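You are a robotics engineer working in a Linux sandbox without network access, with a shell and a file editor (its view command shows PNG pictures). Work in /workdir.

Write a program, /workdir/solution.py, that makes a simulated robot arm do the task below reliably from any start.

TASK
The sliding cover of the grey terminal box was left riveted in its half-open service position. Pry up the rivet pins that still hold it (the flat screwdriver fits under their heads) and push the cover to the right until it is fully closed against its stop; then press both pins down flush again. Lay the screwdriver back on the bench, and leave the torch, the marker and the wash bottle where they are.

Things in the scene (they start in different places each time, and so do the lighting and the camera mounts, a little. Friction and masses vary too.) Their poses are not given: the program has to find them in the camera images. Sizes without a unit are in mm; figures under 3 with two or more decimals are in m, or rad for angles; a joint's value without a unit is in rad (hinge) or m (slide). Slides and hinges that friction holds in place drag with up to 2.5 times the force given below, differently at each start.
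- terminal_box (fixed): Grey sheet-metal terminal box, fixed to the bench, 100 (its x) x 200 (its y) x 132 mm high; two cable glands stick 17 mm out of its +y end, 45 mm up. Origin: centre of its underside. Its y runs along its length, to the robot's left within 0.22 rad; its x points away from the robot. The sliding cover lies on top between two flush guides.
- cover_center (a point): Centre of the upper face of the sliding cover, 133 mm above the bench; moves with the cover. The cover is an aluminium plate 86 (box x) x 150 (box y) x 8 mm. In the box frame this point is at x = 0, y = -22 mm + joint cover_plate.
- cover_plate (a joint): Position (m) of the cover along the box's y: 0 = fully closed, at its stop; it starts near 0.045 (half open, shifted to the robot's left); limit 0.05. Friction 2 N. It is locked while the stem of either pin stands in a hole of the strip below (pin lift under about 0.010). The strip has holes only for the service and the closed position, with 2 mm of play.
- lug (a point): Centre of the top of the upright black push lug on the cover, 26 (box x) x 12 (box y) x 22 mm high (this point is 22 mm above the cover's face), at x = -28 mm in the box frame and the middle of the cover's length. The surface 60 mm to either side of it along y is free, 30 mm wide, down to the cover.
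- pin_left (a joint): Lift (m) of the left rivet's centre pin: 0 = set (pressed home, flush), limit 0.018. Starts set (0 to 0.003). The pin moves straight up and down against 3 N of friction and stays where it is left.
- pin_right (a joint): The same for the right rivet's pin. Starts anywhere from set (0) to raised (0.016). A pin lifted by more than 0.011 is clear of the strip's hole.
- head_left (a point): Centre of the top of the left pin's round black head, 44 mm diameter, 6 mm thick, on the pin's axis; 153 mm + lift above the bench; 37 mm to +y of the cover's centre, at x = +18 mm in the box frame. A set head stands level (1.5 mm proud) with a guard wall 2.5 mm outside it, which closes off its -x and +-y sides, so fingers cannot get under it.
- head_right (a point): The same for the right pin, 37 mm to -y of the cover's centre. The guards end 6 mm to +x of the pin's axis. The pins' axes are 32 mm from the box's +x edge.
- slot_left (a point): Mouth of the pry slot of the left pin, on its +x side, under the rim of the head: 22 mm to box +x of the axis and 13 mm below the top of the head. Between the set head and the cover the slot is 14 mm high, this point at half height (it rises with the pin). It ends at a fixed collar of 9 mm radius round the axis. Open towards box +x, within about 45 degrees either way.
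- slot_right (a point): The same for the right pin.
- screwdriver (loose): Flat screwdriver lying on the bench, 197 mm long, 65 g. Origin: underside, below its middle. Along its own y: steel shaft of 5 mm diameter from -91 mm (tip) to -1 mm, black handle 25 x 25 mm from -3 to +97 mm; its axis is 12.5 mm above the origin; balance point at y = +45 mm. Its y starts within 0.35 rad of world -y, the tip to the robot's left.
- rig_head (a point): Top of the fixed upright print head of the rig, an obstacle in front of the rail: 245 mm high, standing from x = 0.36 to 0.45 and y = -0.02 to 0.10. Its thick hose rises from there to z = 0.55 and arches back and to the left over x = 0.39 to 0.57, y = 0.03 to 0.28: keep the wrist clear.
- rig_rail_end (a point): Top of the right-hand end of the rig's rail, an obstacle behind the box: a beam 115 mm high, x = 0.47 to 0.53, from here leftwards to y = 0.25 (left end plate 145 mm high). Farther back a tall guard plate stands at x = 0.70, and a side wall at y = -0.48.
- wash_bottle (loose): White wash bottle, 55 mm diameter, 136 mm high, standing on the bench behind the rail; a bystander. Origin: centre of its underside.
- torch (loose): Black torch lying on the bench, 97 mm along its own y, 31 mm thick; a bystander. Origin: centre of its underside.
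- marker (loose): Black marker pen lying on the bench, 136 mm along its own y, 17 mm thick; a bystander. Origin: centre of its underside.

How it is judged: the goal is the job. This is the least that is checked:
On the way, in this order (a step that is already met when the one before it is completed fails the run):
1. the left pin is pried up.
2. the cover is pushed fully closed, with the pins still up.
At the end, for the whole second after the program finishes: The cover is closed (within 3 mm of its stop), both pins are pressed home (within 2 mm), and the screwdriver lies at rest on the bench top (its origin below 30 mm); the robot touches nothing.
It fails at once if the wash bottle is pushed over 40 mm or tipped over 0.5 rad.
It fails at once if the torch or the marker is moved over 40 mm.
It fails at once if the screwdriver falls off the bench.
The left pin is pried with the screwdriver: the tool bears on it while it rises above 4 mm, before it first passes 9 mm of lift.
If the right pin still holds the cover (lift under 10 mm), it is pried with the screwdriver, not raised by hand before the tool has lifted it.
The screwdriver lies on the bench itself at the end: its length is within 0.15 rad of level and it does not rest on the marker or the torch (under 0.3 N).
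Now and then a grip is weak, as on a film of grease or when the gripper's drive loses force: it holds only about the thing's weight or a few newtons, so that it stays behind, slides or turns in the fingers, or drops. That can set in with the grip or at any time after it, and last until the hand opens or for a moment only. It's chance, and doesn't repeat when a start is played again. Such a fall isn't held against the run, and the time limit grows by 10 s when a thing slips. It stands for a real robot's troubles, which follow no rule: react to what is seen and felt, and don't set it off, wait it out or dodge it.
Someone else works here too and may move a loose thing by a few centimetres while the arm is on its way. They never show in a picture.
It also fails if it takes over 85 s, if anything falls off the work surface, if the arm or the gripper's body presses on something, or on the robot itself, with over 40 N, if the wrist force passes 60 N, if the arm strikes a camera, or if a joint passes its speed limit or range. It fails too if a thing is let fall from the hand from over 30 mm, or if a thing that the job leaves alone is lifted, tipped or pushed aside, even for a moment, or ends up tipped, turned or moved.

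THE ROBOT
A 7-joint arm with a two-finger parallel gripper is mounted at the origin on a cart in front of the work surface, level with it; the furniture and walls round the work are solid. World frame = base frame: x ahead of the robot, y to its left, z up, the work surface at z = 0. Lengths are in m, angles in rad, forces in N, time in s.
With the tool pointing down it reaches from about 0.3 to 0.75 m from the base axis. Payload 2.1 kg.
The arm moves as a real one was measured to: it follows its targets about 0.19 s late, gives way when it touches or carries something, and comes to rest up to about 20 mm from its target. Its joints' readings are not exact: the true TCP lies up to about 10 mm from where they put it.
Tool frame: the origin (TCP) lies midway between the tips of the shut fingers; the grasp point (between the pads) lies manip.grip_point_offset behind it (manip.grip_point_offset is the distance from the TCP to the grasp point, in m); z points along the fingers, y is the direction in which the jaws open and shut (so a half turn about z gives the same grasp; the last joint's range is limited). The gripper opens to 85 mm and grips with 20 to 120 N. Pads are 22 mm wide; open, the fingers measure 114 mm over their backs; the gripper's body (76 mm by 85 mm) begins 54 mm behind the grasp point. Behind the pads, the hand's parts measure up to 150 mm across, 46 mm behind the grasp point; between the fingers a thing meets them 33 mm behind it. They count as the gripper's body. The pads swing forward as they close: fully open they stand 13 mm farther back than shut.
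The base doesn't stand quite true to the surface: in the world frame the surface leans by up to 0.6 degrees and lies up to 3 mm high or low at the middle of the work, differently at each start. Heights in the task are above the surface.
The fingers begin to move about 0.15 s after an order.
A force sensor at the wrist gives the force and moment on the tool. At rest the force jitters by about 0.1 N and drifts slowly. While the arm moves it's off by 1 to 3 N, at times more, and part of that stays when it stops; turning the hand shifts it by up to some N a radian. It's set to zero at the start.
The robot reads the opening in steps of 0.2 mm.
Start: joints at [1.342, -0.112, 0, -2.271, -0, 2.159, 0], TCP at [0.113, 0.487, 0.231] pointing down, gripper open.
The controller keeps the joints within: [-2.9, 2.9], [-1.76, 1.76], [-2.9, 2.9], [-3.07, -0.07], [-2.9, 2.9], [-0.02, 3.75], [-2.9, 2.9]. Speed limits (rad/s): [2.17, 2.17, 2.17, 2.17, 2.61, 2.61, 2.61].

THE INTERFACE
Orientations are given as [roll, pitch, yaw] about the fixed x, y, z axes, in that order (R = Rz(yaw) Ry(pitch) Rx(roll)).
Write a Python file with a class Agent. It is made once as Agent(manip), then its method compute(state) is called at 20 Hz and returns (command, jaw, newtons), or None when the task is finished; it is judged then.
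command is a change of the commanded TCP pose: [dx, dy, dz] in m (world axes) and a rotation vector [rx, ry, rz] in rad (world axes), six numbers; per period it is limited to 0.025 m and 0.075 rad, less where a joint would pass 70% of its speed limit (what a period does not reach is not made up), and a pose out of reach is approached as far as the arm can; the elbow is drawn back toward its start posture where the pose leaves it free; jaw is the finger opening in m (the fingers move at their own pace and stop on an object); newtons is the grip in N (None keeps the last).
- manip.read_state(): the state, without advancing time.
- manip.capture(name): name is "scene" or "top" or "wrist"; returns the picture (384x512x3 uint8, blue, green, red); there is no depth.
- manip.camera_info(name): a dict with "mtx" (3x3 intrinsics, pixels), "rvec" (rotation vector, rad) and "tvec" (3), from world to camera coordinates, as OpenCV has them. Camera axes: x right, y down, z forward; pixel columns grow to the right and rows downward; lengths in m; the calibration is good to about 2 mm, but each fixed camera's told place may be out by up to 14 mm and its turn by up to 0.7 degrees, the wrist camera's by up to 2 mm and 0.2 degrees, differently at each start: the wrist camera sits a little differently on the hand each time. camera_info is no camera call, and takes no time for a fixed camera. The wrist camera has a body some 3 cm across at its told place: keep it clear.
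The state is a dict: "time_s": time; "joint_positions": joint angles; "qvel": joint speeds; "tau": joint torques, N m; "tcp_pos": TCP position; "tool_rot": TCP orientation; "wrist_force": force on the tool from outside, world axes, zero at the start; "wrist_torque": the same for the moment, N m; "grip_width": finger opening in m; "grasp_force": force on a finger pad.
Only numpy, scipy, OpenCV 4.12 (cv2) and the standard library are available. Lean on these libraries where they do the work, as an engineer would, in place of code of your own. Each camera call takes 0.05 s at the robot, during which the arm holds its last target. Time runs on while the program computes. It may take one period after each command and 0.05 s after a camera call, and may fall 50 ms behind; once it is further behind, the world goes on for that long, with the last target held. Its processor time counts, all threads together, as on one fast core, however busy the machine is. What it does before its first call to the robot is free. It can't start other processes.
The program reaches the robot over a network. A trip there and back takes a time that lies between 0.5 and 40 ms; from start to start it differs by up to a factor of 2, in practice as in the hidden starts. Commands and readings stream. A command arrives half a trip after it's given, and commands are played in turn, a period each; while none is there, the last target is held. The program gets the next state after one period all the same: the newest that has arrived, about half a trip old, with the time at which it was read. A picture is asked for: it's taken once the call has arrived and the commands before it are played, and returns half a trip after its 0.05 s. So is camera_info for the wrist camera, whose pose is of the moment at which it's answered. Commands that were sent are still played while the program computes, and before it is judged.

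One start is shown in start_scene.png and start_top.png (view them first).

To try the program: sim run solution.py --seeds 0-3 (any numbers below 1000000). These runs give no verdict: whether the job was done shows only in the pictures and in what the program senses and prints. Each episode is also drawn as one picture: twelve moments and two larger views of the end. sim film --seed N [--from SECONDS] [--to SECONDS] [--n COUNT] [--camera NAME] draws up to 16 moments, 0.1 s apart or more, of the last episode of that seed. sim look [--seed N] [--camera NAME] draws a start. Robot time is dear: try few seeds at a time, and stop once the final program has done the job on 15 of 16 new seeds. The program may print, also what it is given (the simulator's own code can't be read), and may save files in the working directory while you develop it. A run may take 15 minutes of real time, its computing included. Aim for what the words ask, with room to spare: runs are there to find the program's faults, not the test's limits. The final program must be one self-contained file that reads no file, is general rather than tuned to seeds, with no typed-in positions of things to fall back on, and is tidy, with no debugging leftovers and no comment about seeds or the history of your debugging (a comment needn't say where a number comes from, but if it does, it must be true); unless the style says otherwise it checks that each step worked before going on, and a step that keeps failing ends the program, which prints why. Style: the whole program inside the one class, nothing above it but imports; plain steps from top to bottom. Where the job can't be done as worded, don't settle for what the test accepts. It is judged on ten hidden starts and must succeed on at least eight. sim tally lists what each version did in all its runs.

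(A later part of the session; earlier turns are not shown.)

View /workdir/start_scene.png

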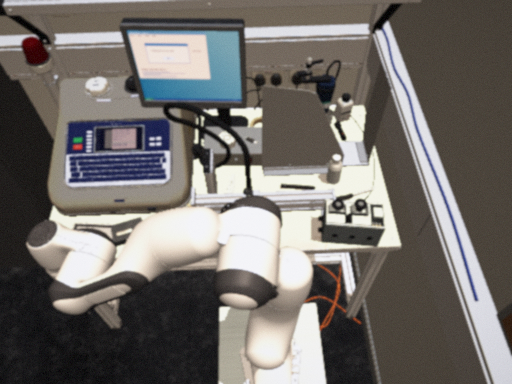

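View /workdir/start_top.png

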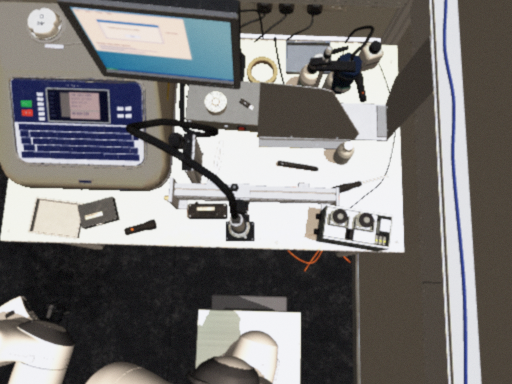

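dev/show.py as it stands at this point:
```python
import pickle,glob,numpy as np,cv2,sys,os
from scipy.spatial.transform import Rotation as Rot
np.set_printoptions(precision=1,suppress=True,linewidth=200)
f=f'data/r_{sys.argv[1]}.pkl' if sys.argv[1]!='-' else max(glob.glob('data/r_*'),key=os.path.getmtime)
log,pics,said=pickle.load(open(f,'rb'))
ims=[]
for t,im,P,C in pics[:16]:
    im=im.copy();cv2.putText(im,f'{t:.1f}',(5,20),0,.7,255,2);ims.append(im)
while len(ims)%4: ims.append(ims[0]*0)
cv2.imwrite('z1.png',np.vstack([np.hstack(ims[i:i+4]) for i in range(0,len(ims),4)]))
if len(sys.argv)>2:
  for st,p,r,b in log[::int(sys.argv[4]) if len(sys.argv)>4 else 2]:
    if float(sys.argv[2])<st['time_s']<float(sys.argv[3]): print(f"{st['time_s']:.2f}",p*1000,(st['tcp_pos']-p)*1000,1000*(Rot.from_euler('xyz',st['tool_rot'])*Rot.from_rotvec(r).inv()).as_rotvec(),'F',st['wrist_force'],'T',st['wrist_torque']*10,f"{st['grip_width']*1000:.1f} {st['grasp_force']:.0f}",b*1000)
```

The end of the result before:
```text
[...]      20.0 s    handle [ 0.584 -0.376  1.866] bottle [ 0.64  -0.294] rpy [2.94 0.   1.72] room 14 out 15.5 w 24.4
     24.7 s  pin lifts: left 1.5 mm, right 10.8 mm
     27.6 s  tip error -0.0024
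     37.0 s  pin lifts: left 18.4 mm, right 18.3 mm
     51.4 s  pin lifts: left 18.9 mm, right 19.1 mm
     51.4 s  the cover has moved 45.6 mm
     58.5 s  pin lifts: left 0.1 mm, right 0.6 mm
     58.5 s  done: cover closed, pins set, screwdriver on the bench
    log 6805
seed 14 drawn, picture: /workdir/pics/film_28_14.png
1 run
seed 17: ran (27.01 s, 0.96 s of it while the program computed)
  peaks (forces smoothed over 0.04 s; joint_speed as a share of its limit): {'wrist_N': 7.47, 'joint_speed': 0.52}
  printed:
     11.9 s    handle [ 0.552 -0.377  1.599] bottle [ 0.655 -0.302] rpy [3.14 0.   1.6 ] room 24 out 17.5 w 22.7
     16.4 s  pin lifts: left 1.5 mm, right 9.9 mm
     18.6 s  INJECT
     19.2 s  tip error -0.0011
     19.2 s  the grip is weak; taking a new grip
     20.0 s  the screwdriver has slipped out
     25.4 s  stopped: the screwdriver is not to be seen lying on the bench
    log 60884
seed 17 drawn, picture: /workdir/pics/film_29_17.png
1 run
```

```bash
cd /workdir; python3 dev/show.py 60884; cp z1.png z2.png; python3 dev/show.py 48507 20 30 3 | cut -c1-140
```

View /workdir/z1.png

View /workdir/z2.png

```text
Traceback (most recent call last):
  File "/workdir/dev/show.py", line 5, in <module>
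    log,pics,said=pickle.load(open(f,'rb'))
                  ~~~~~~~~~~~^^^^^^^^^^^^^^
ModuleNotFoundError: No module named 'program'
Traceback (most recent call last):
  File "/workdir/dev/show.py", line 5, in <module>
    log,pics,said=pickle.load(open(f,'rb'))
                  ~~~~~~~~~~~^^^^^^^^^^^^^^
ModuleNotFoundError: No module named 'program'
```

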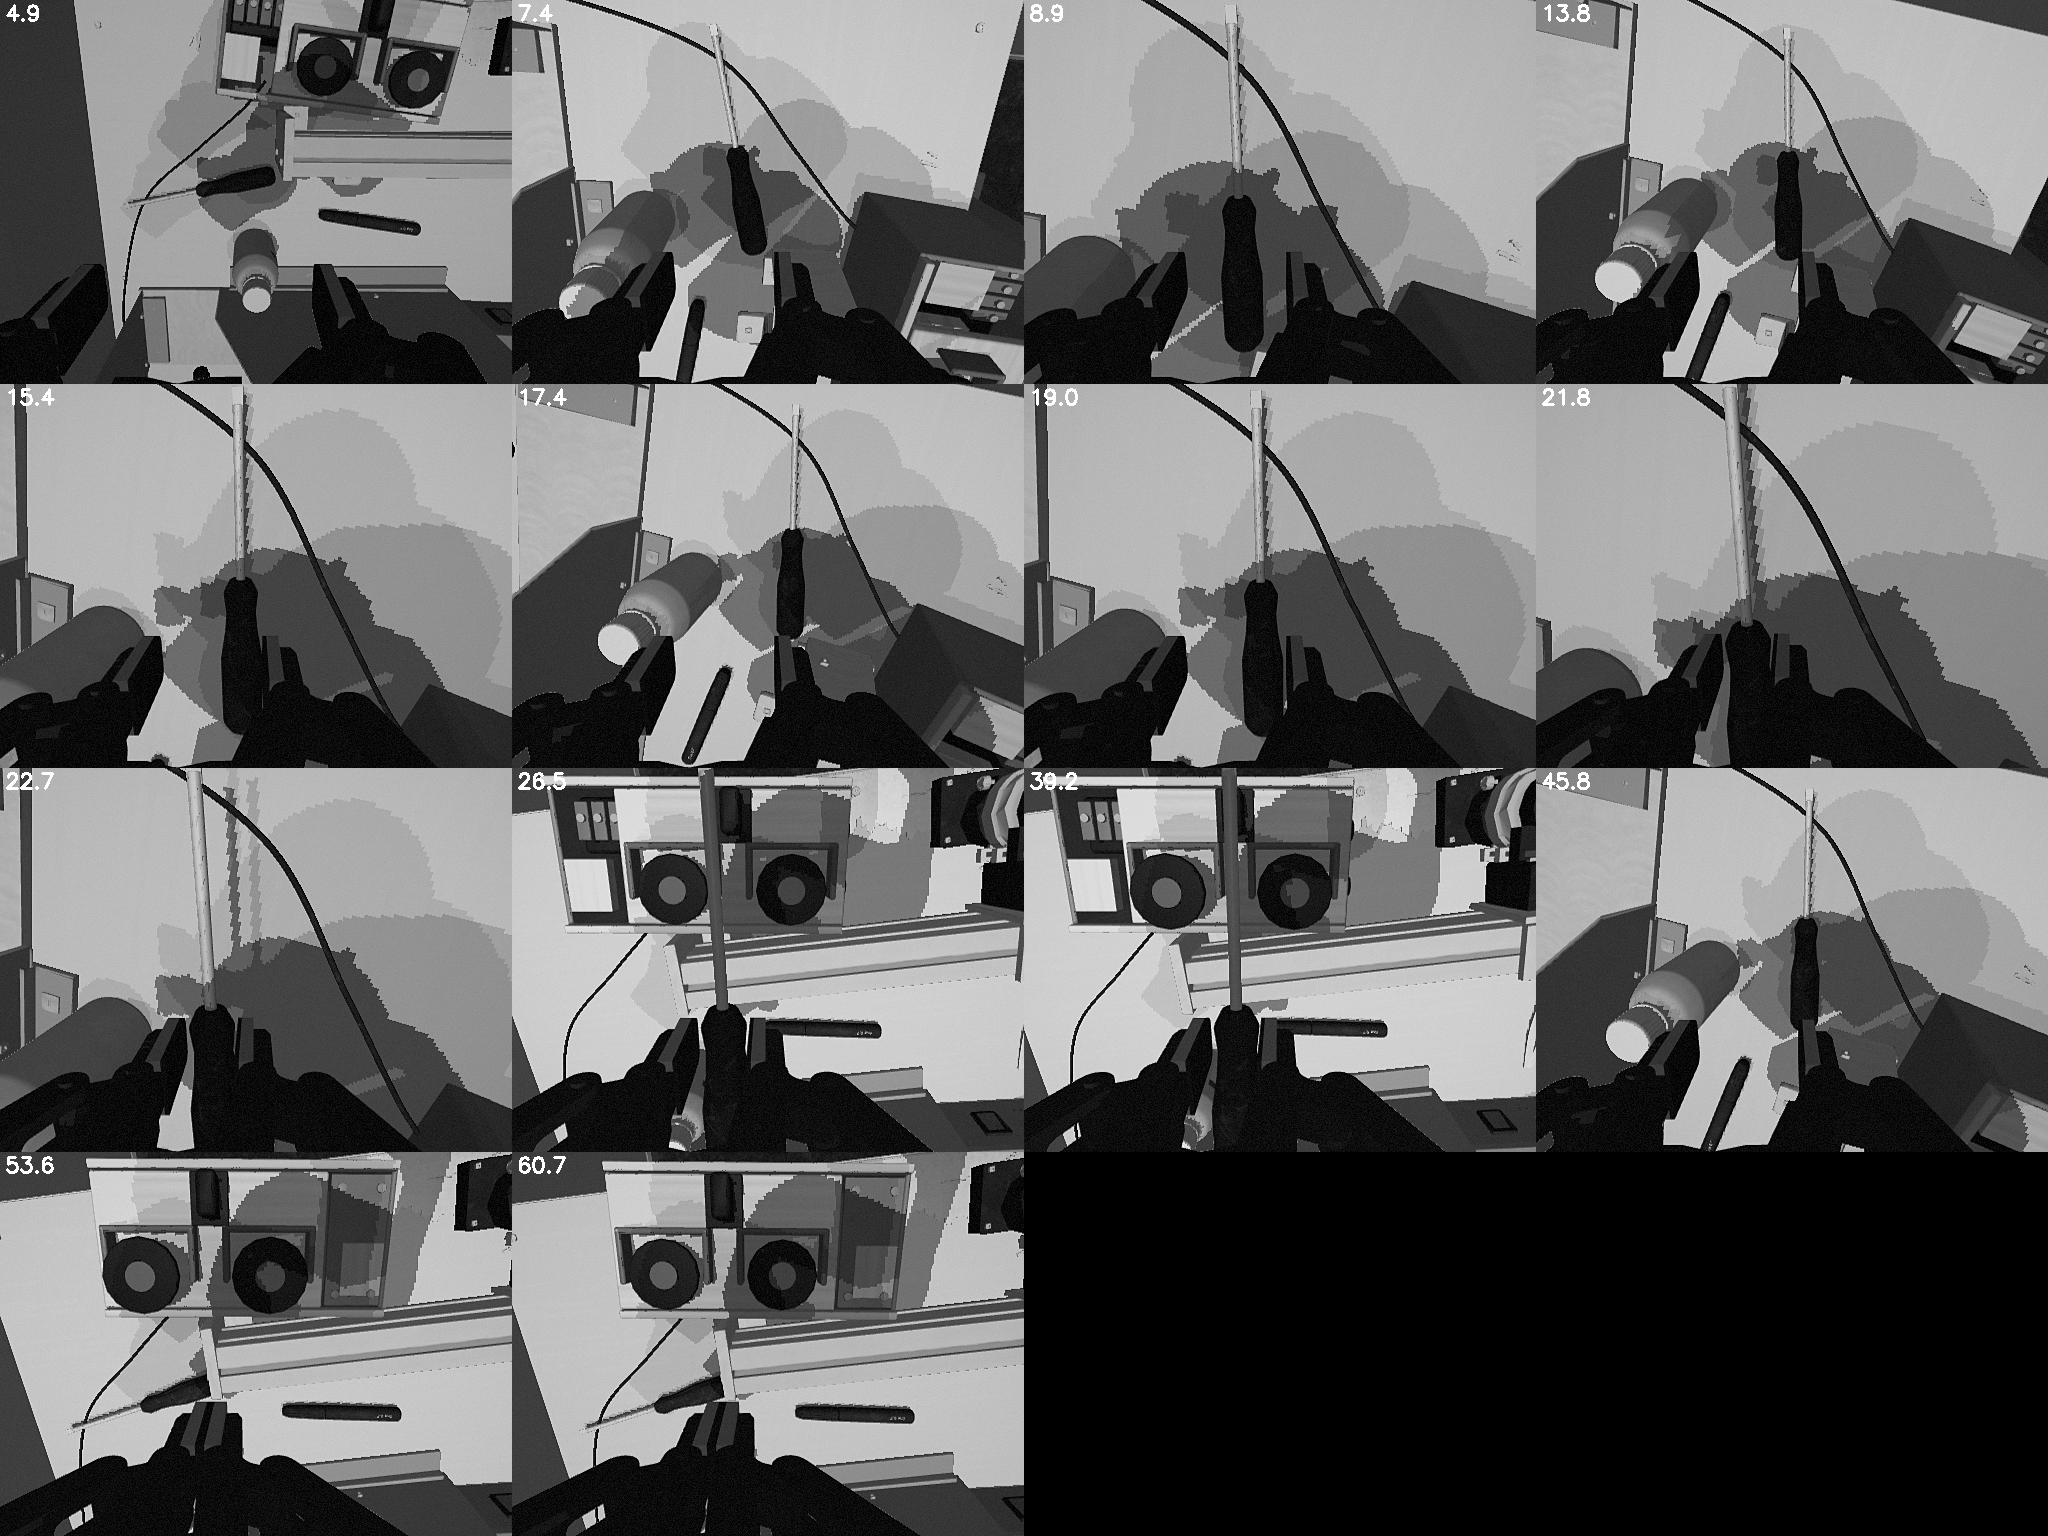

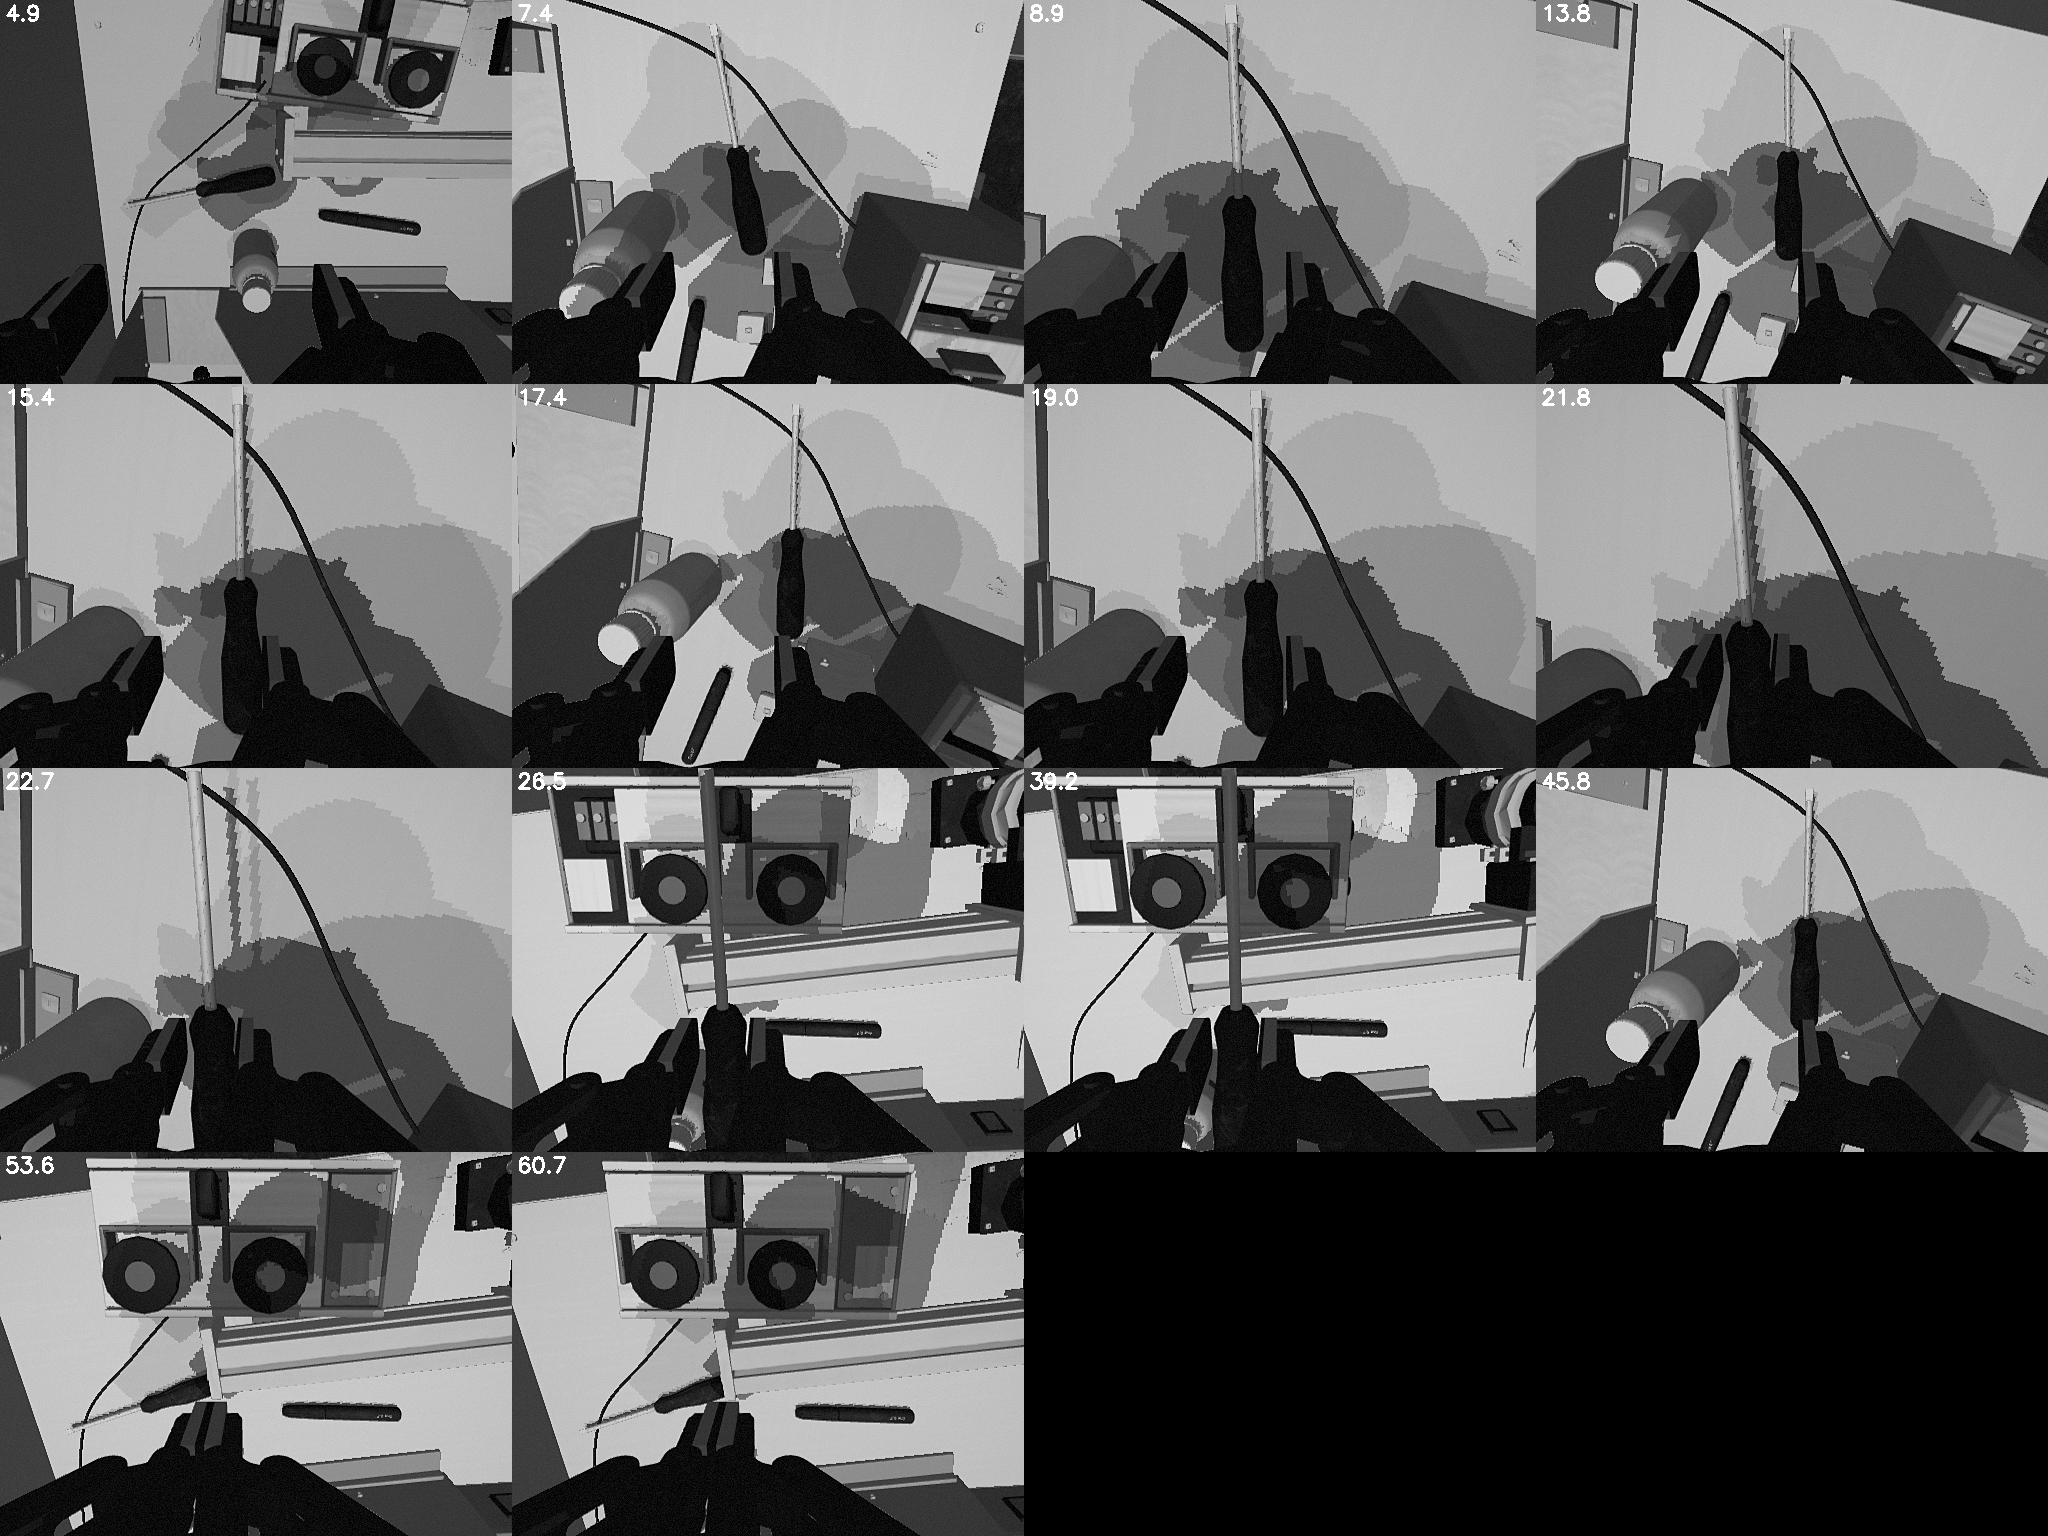

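```bash
cd /workdir; cat > dev/program.py <<'E'
class Agent:
    class Retry(Exception): pass
_Base=Agent
E
sed -i 's/s._said.append((s.state\[.time_s.\],t))/s._said.append((s.state["time_s"],str(t)))/' dev/wrap.txt
python3 dev/show.py 60884; cp z1.png z2.png; python3 dev/show.py 48507 20 30 4 | cut -c1-140
```

View /workdir/pics/film_29_17.png

```text
20.20 [ 515.1 -352.6   73.4] [-0.4  0.3 40.2] [-6.6 -4.1  3.9] F [ 0.3 -0.1  0.7] T [-1.9  0.5 -0. ] 44.1 0 [ 1.2 -0.5  5.  -9.3 -5.5 -2.8]
20.40 [ 515.1 -352.6   69.3] [-1.   0.7 10.6] [-5.7  0.9  1.9] F [ 1.  -0.3 -0.3] T [-2.1  0.6  0.1] 44.1 0 [ 1.2 -0.5  5.  -9.1 -5.5 -2.9]
20.60 [ 515.1 -352.6   69.3] [-3.1  1.4 -3.1] [1.4 9.1 0. ] F [ 0.4  0.4 -1. ] T [-2.   0.4 -0.1] 44.1 0 [ 1.6 -0.7  5.2 -8.8 -6.5 -3. ]
20.91 [ 515.4 -351.9   55.2] [-0.6 -0.8 13.4] [-0.6  2.7 -0.4] F [0.5 0.4 0.3] T [-1.9  0.6 -0. ] 44.1 0 [ 1.8 -0.8  5.4 -8.9 -7.2 -2.9]
21.11 [ 515.9 -350.7   30.9] [ 0.2 -1.8 33.9] [-4.8 -3.6  0.4] F [0.9 0.5 1.4] T [-1.9  0.5 -0.2] 44.1 0 [ 1.8 -0.8  5.4 -8.9 -7.2 -2.9]
21.31 [ 516.1 -350.3   21.1] [-0.2 -0.1 22.9] [-5.8 -4.4  1.1] F [1.  0.6 0. ] T [-1.9  0.6  0. ] 44.1 0 [ 1.8 -0.8  5.4 -8.9 -7.2 -2.9]
21.51 [ 516.1 -350.3   16.1] [-1.5  0.9  6.7] [-4.  -0.4  0.1] F [ 0.4  0.3 -0.9] T [-2.   0.6 -0.1] 44.1 0 [ 1.9 -0.9  5.  -8.1 -6.8 -3. ]
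21.71 [ 516.1 -350.3   11.1] [-1.8  0.9  5.9] [-1.4  1.1 -1.1] F [0.4 0.2 0.2] T [-2.1  0.4 -0. ] 44.1 0 [ 2.2 -1.   5.1 -7.7 -7.  -2.9]
21.91 [ 516.1 -350.3    6.1] [-1.3  0.6  9.2] [-1.3  0.4 -1.3] F [0.6 0.3 0.5] T [-2.1  0.5 -0. ] 44.1 0 [ 2.4 -1.2  4.8 -7.6 -7.1 -2.7]
22.11 [ 516.1 -350.3    1.1] [-0.6  0.5  9.3] [-3.  -1.8 -1.4] F [ 1.1 -0.   0.2] T [-2.   0.5  0. ] 44.1 0 [ 2.6 -1.2  4.4 -7.2 -6.9 -2.5]
22.31 [ 516.1 -350.3   14. ] [-0.4  0.3 -4.6] [-2.6 -2.9 -2. ] F [-2.9  3.2  7.7] T [ 5.8 11.4  0.2] 44.1 3 [ 1.8 -0.8  5.4 -8.6 -6.8 -2.7]
22.51 [ 516.1 -350.3   14.8] [ 0.6 -0.3 -3.1] [-3.9 -5.1 -2. ] F [0.3 0.5 0.6] T [-2.1  0.6 -0. ] 44.1 0 [ 1.8 -0.8  5.3 -8.1 -6.3 -2.4]
22.71 [ 516.1 -350.3   14.8] [ 2.  -1.3 -1.5] [-5.2 -7.2 -1.9] F [ 0.8  0.3 -0.2] T [-2.   0.4 -0. ] 44.1 0 [ 1.6 -0.7  5.6 -7.3 -5.2 -2.1]
22.91 [ 516.1 -350.3   14.8] [ 1.7 -1.  -1.2] [-4.3 -6.1 -1.8] F [ 0.9  0.5 -0.1] T [-2.   0.5 -0.1] 34.5 0 [ 1.3 -0.5  5.8 -6.5 -4.1 -1.8]
23.11 [ 516.1 -350.3   14.8] [ 1.6 -0.7  0.6] [-3.3 -5.3 -1.5] F [ 0.8  0.3 -0.8] T [-2.3  0.4  0. ] 22.5 117 [ 1.  -0.4  5.8 -6.  -3.2 -1.6
23.31 [ 516.1 -350.3   14.8] [ 1.2 -0.4  0.4] [-2.3 -3.9 -1.4] F [ 0.5  0.5 -0.9] T [-2.2  0.7 -0.1] 22.5 117 [ 0.8 -0.3  5.7 -5.6 -2.5 -1.3
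23.61 [ 516.1 -350.3   28.7] [  1.1  -0.4 -13.5] [-2.1 -3.7 -1.4] F [ 0.5  0.5 -0.7] T [-2.4  0.5 -0.1] 22.5 117 [ 0.7 -0.2  5.7 -5.3 -2.1 -
23.81 [ 516.1 -350.3   50.2] [  0.4   0.4 -31.1] [ 0.8 -0.2 -0.3] F [ 0.6  0.6 -1.7] T [-2.5  0.8 -0. ] 22.5 116 [ 0.7 -0.2  5.7 -5.3 -2.1 -
24.01 [ 516.1 -350.3   54.3] [  0.8   0.7 -15.2] [2.6 0.  2.4] F [ 1.4 -0.  -0.4] T [-2.3  0.6  0.1] 22.5 117 [ 0.6 -0.3  5.8 -5.4 -2.1 -1.3
24.21 [ 516.1 -350.3   55.5] [2.1 0.1 1.1] [ 0.7 -4.8  3.4] F [ 0.7  0.5 -0. ] T [-2.2  0.5 -0. ] 22.5 117 [ 0.4 -0.3  6.  -5.6 -1.6 -1.8]
24.51 [ 516.1 -350.3   78.7] [  0.4   0.7 -22.2] [ 0.8 -1.2  3. ] F [ 0.8  0.1 -0.7] T [-2.4  0.6  0.1] 22.5 117 [ 0.2 -0.3  5.7 -5.7 -1.3 -
24.71 [ 516.1 -350.3  121.9] [  0.    1.  -57.4] [2.8 2.8 3.1] F [ 0.1  0.2 -2.3] T [-2.5  0.6  0. ] 22.5 117 [ 0.2 -0.3  5.7 -5.7 -1.3 -2. 
24.91 [ 516.1 -350.3  171.8] [  2.   -0.1 -70.9] [5.6 5.1 3.7] F [ 0.9  0.6 -1.1] T [-2.7  0.3 -0. ] 22.5 117 [ 0.2 -0.3  5.7 -5.7 -1.3 -2. 
25.11 [ 516.1 -350.3  215. ] [  2.7  -0.4 -59.8] [5.8 2.9 3.9] F [ 0.8  0.5 -0.6] T [-2.5  0.2 -0. ] 22.5 117 [ 0.2 -0.3  5.7 -5.7 -1.3 -2. 
25.31 [ 516.1 -350.3  238.2] [  1.4   0.8 -32.2] [ 4.4 -0.2  3.9] F [0.5 0.6 0.2] T [-2.4  0.6 -0. ] 22.5 117 [ 0.2 -0.3  5.7 -5.7 -1.3 -2. 
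25.51 [ 514.2 -340.8  239.3] [ 2.4 -7.8 -1.6] [ 9.2 -3.4 34.3] F [ 0.1 -0.7  0.8] T [-2.2  0.5  0. ] 22.5 117 [ 0.2 -0.5  5.5 -5.9 -1.  -2.3
25.71 [ 507.6 -306.6  239.3] [  8.4 -40.3   2.8] [ 28.3  -0.6 119.8] F [ 0.7 -0.7 -0.1] T [-3.3  1.1  0.2] 22.5 117 [ 0.2 -0.5  5.5 -5.9 -1.
25.91 [ 499.1 -262.4  239.3] [ 16.9 -62.8  -2.8] [ 48.3   9.  171.9] F [ 0.  -1.  -1.1] T [-3.6  0.7 -0. ] 22.5 117 [ 0.2 -0.5  5.5 -5.9 -1.
26.11 [ 491.7 -224.2  239.3] [ 22.7 -56.   -2.6] [ 46.   14.6 166.4] F [-0.1 -0.1 -1.1] T [-1.5  0.5 -0.2] 22.5 117 [ 0.2 -0.5  5.5 -5.9 -1.
26.31 [ 488.6 -207.9  239.3] [ 17.1 -25.5   0.9] [25.2 14.7 94.9] F [1.2 1.3 0.1] T [ 0.5  1.  -0.1] 22.5 117 [ 0.2 -0.5  5.5 -5.9 -1.  -2.3
26.51 [ 488.6 -207.9  239.3] [6.2 1.4 2.7] [ 7.4  9.1 21.9] F [ 0.9  2.  -0.4] T [ 1.9  1.4 -0.1] 22.5 117 [-0.2 -0.7  5.3 -6.6 -2.3 -3.8]
26.71 [ 488.6 -207.9  239.3] [-0.4  1.9  2.5] [3.3 4.  3.7] F [ 0.7  0.4 -0.5] T [-0.   1.7 -0.2] 22.5 117 [-0.4 -1.1  4.8 -7.3 -3.2 -5. ]
27.01 [ 500.9 -201.8  230.9] [-13.9  -6.    9. ] [-13.   24.9 -21.1] F [ 0.7  0.7 -0.5] T [ 0.   1.6 -0.2] 22.5 117 [-0.2 -1.2  4.7 -7.7 -3.
27.21 [ 527.1 -188.7  213. ] [-32.5 -16.1  24.4] [-43.1  55.  -56.4] F [0.1 0.2 0.2] T [-0.5  2.2 -0.2] 22.5 117 [-0.2 -1.2  4.7 -7.7 -3.6 -
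27.41 [ 551.4 -176.7  196.4] [-35.1 -15.7  26.5] [-45.9  53.9 -60.2] F [0.4 1.2 0.3] T [-0.8  2.7 -0.1] 22.5 117 [-0.2 -1.2  4.7 -7.7 -3.6 -
27.61 [ 558.7 -173.1  190. ] [-18.7  -5.8  11.8] [-22.8  25.3 -29.8] F [ 0.6  0.  -0.8] T [-1.2  3.2 -0.1] 22.5 117 [-0.2 -1.2  4.7 -7.7 -3.
27.81 [ 558.7 -173.1  174.7] [-5.2 -0.6 13.6] [-6.   8.8 -8.6] F [ 1.3  0.7 -0.5] T [-1.6  3.2 -0.2] 22.5 117 [ 0.  -1.2  4.6 -7.1 -4.  -4.3
28.01 [ 558.7 -173.1  173.4] [-1.7 -1.5  6.2] [-3.4  3.7 -5.1] F [ 0.5  0.2 -0.2] T [-2.   3.8 -0.1] 22.5 117 [ 0.2 -1.1  4.6 -6.8 -4.4 -3.9
28.21 [ 558.7 -173.1  172.5] [-2.  -1.3  0.9] [-0.5  8.9 -3.9] F [ 0.5  0.2 -0.8] T [-2.1  3.6 -0.1] 22.5 117 [ 0.6 -0.9  4.4 -6.7 -5.7 -3.2
28.41 [ 558.7 -173.1  168.9] [-0.8 -1.4  3.6] [-1.9  3.4 -3.9] F [ 0.4  0.1 -0.6] T [-2.   3.7 -0.1] 22.5 117 [ 0.7 -0.6  4.5 -6.4 -6.5 -2.6
28.61 [ 558.7 -173.1  165.3] [-1.1 -0.5  5.2] [-2.2  1.5 -3. ] F [ 0.7  0.3 -0.3] T [-1.9  3.9 -0. ] 22.5 117 [ 0.9 -0.5  4.5 -6.1 -6.9 -2.1
28.81 [ 558.7 -173.1  161.7] [-0.5 -0.4  5.7] [-1.8  0.9 -2.3] F [ 0.9  0.5 -0.7] T [-2.   3.8 -0.1] 22.5 117 [ 1.  -0.4  4.3 -5.8 -7.  -1.7
29.01 [ 558.7 -173.1  158.1] [-0.  -0.5  5.2] [-1.4  0.8 -1.8] F [ 1.1  0.4 -0.7] T [-2.   3.6 -0.1] 22.5 117 [ 1.  -0.4  4.1 -5.5 -7.2 -1.3
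29.21 [ 558.7 -173.1  154.5] [-0.6 -0.2  4.4] [-1.6  1.2 -1.6] F [ 0.4  0.6 -0.6] T [-2.   3.9 -0.2] 22.5 117 [ 1.1 -0.3  4.1 -5.3 -7.3 -1.1
29.41 [ 558.7 -173.1  150.9] [-0.4 -0.1  4.8] [-1.   1.  -1.4] F [ 0.9  0.6 -0.8] T [-2.   3.6 -0.1] 22.5 117 [ 1.2 -0.3  4.1 -5.1 -7.5 -0.8
29.61 [ 558.7 -173.1  154.2] [-0.  -0.1 -1.1] [-0.4  1.3 -1.6] F [0.7 0.4 1.7] T [-0.9  6.4 -0.1] 22.5 117 [ 0.5 -0.9  4.4 -6.7 -5.4 -3.3]
29.81 [ 558.7 -173.1  175.1] [  0.   -0.3 -21.6] [-1.2  0.9 -1.7] F [0.4 1.  0.9] T [-0.1  6.4 -0.3] 22.5 117 [ 0.5 -0.9  4.4 -6.7 -5.5 -3.2
```

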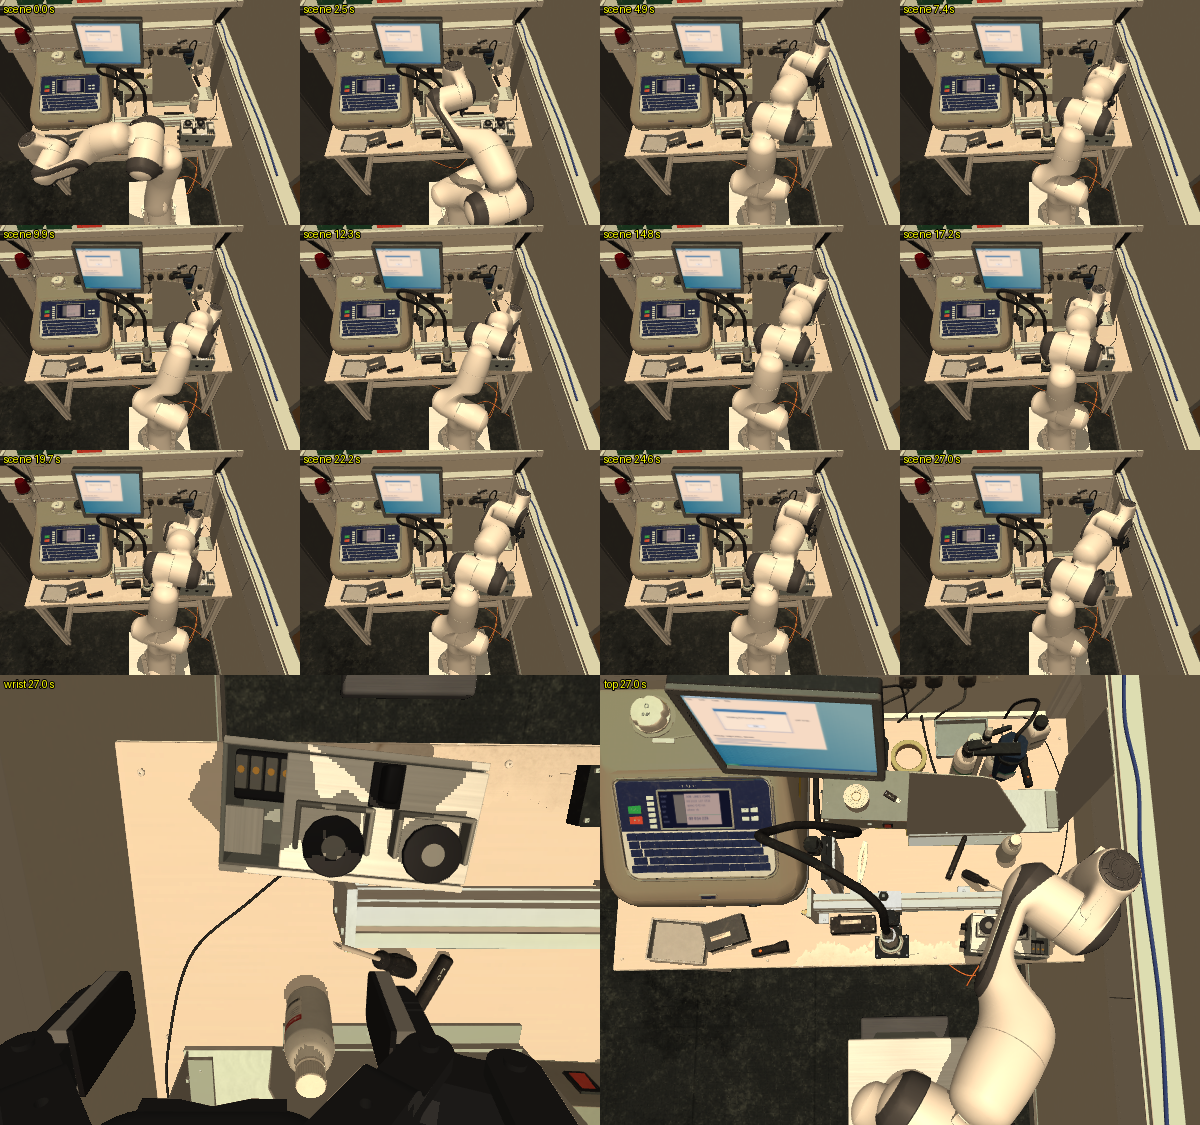

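View /workdir/z1.png

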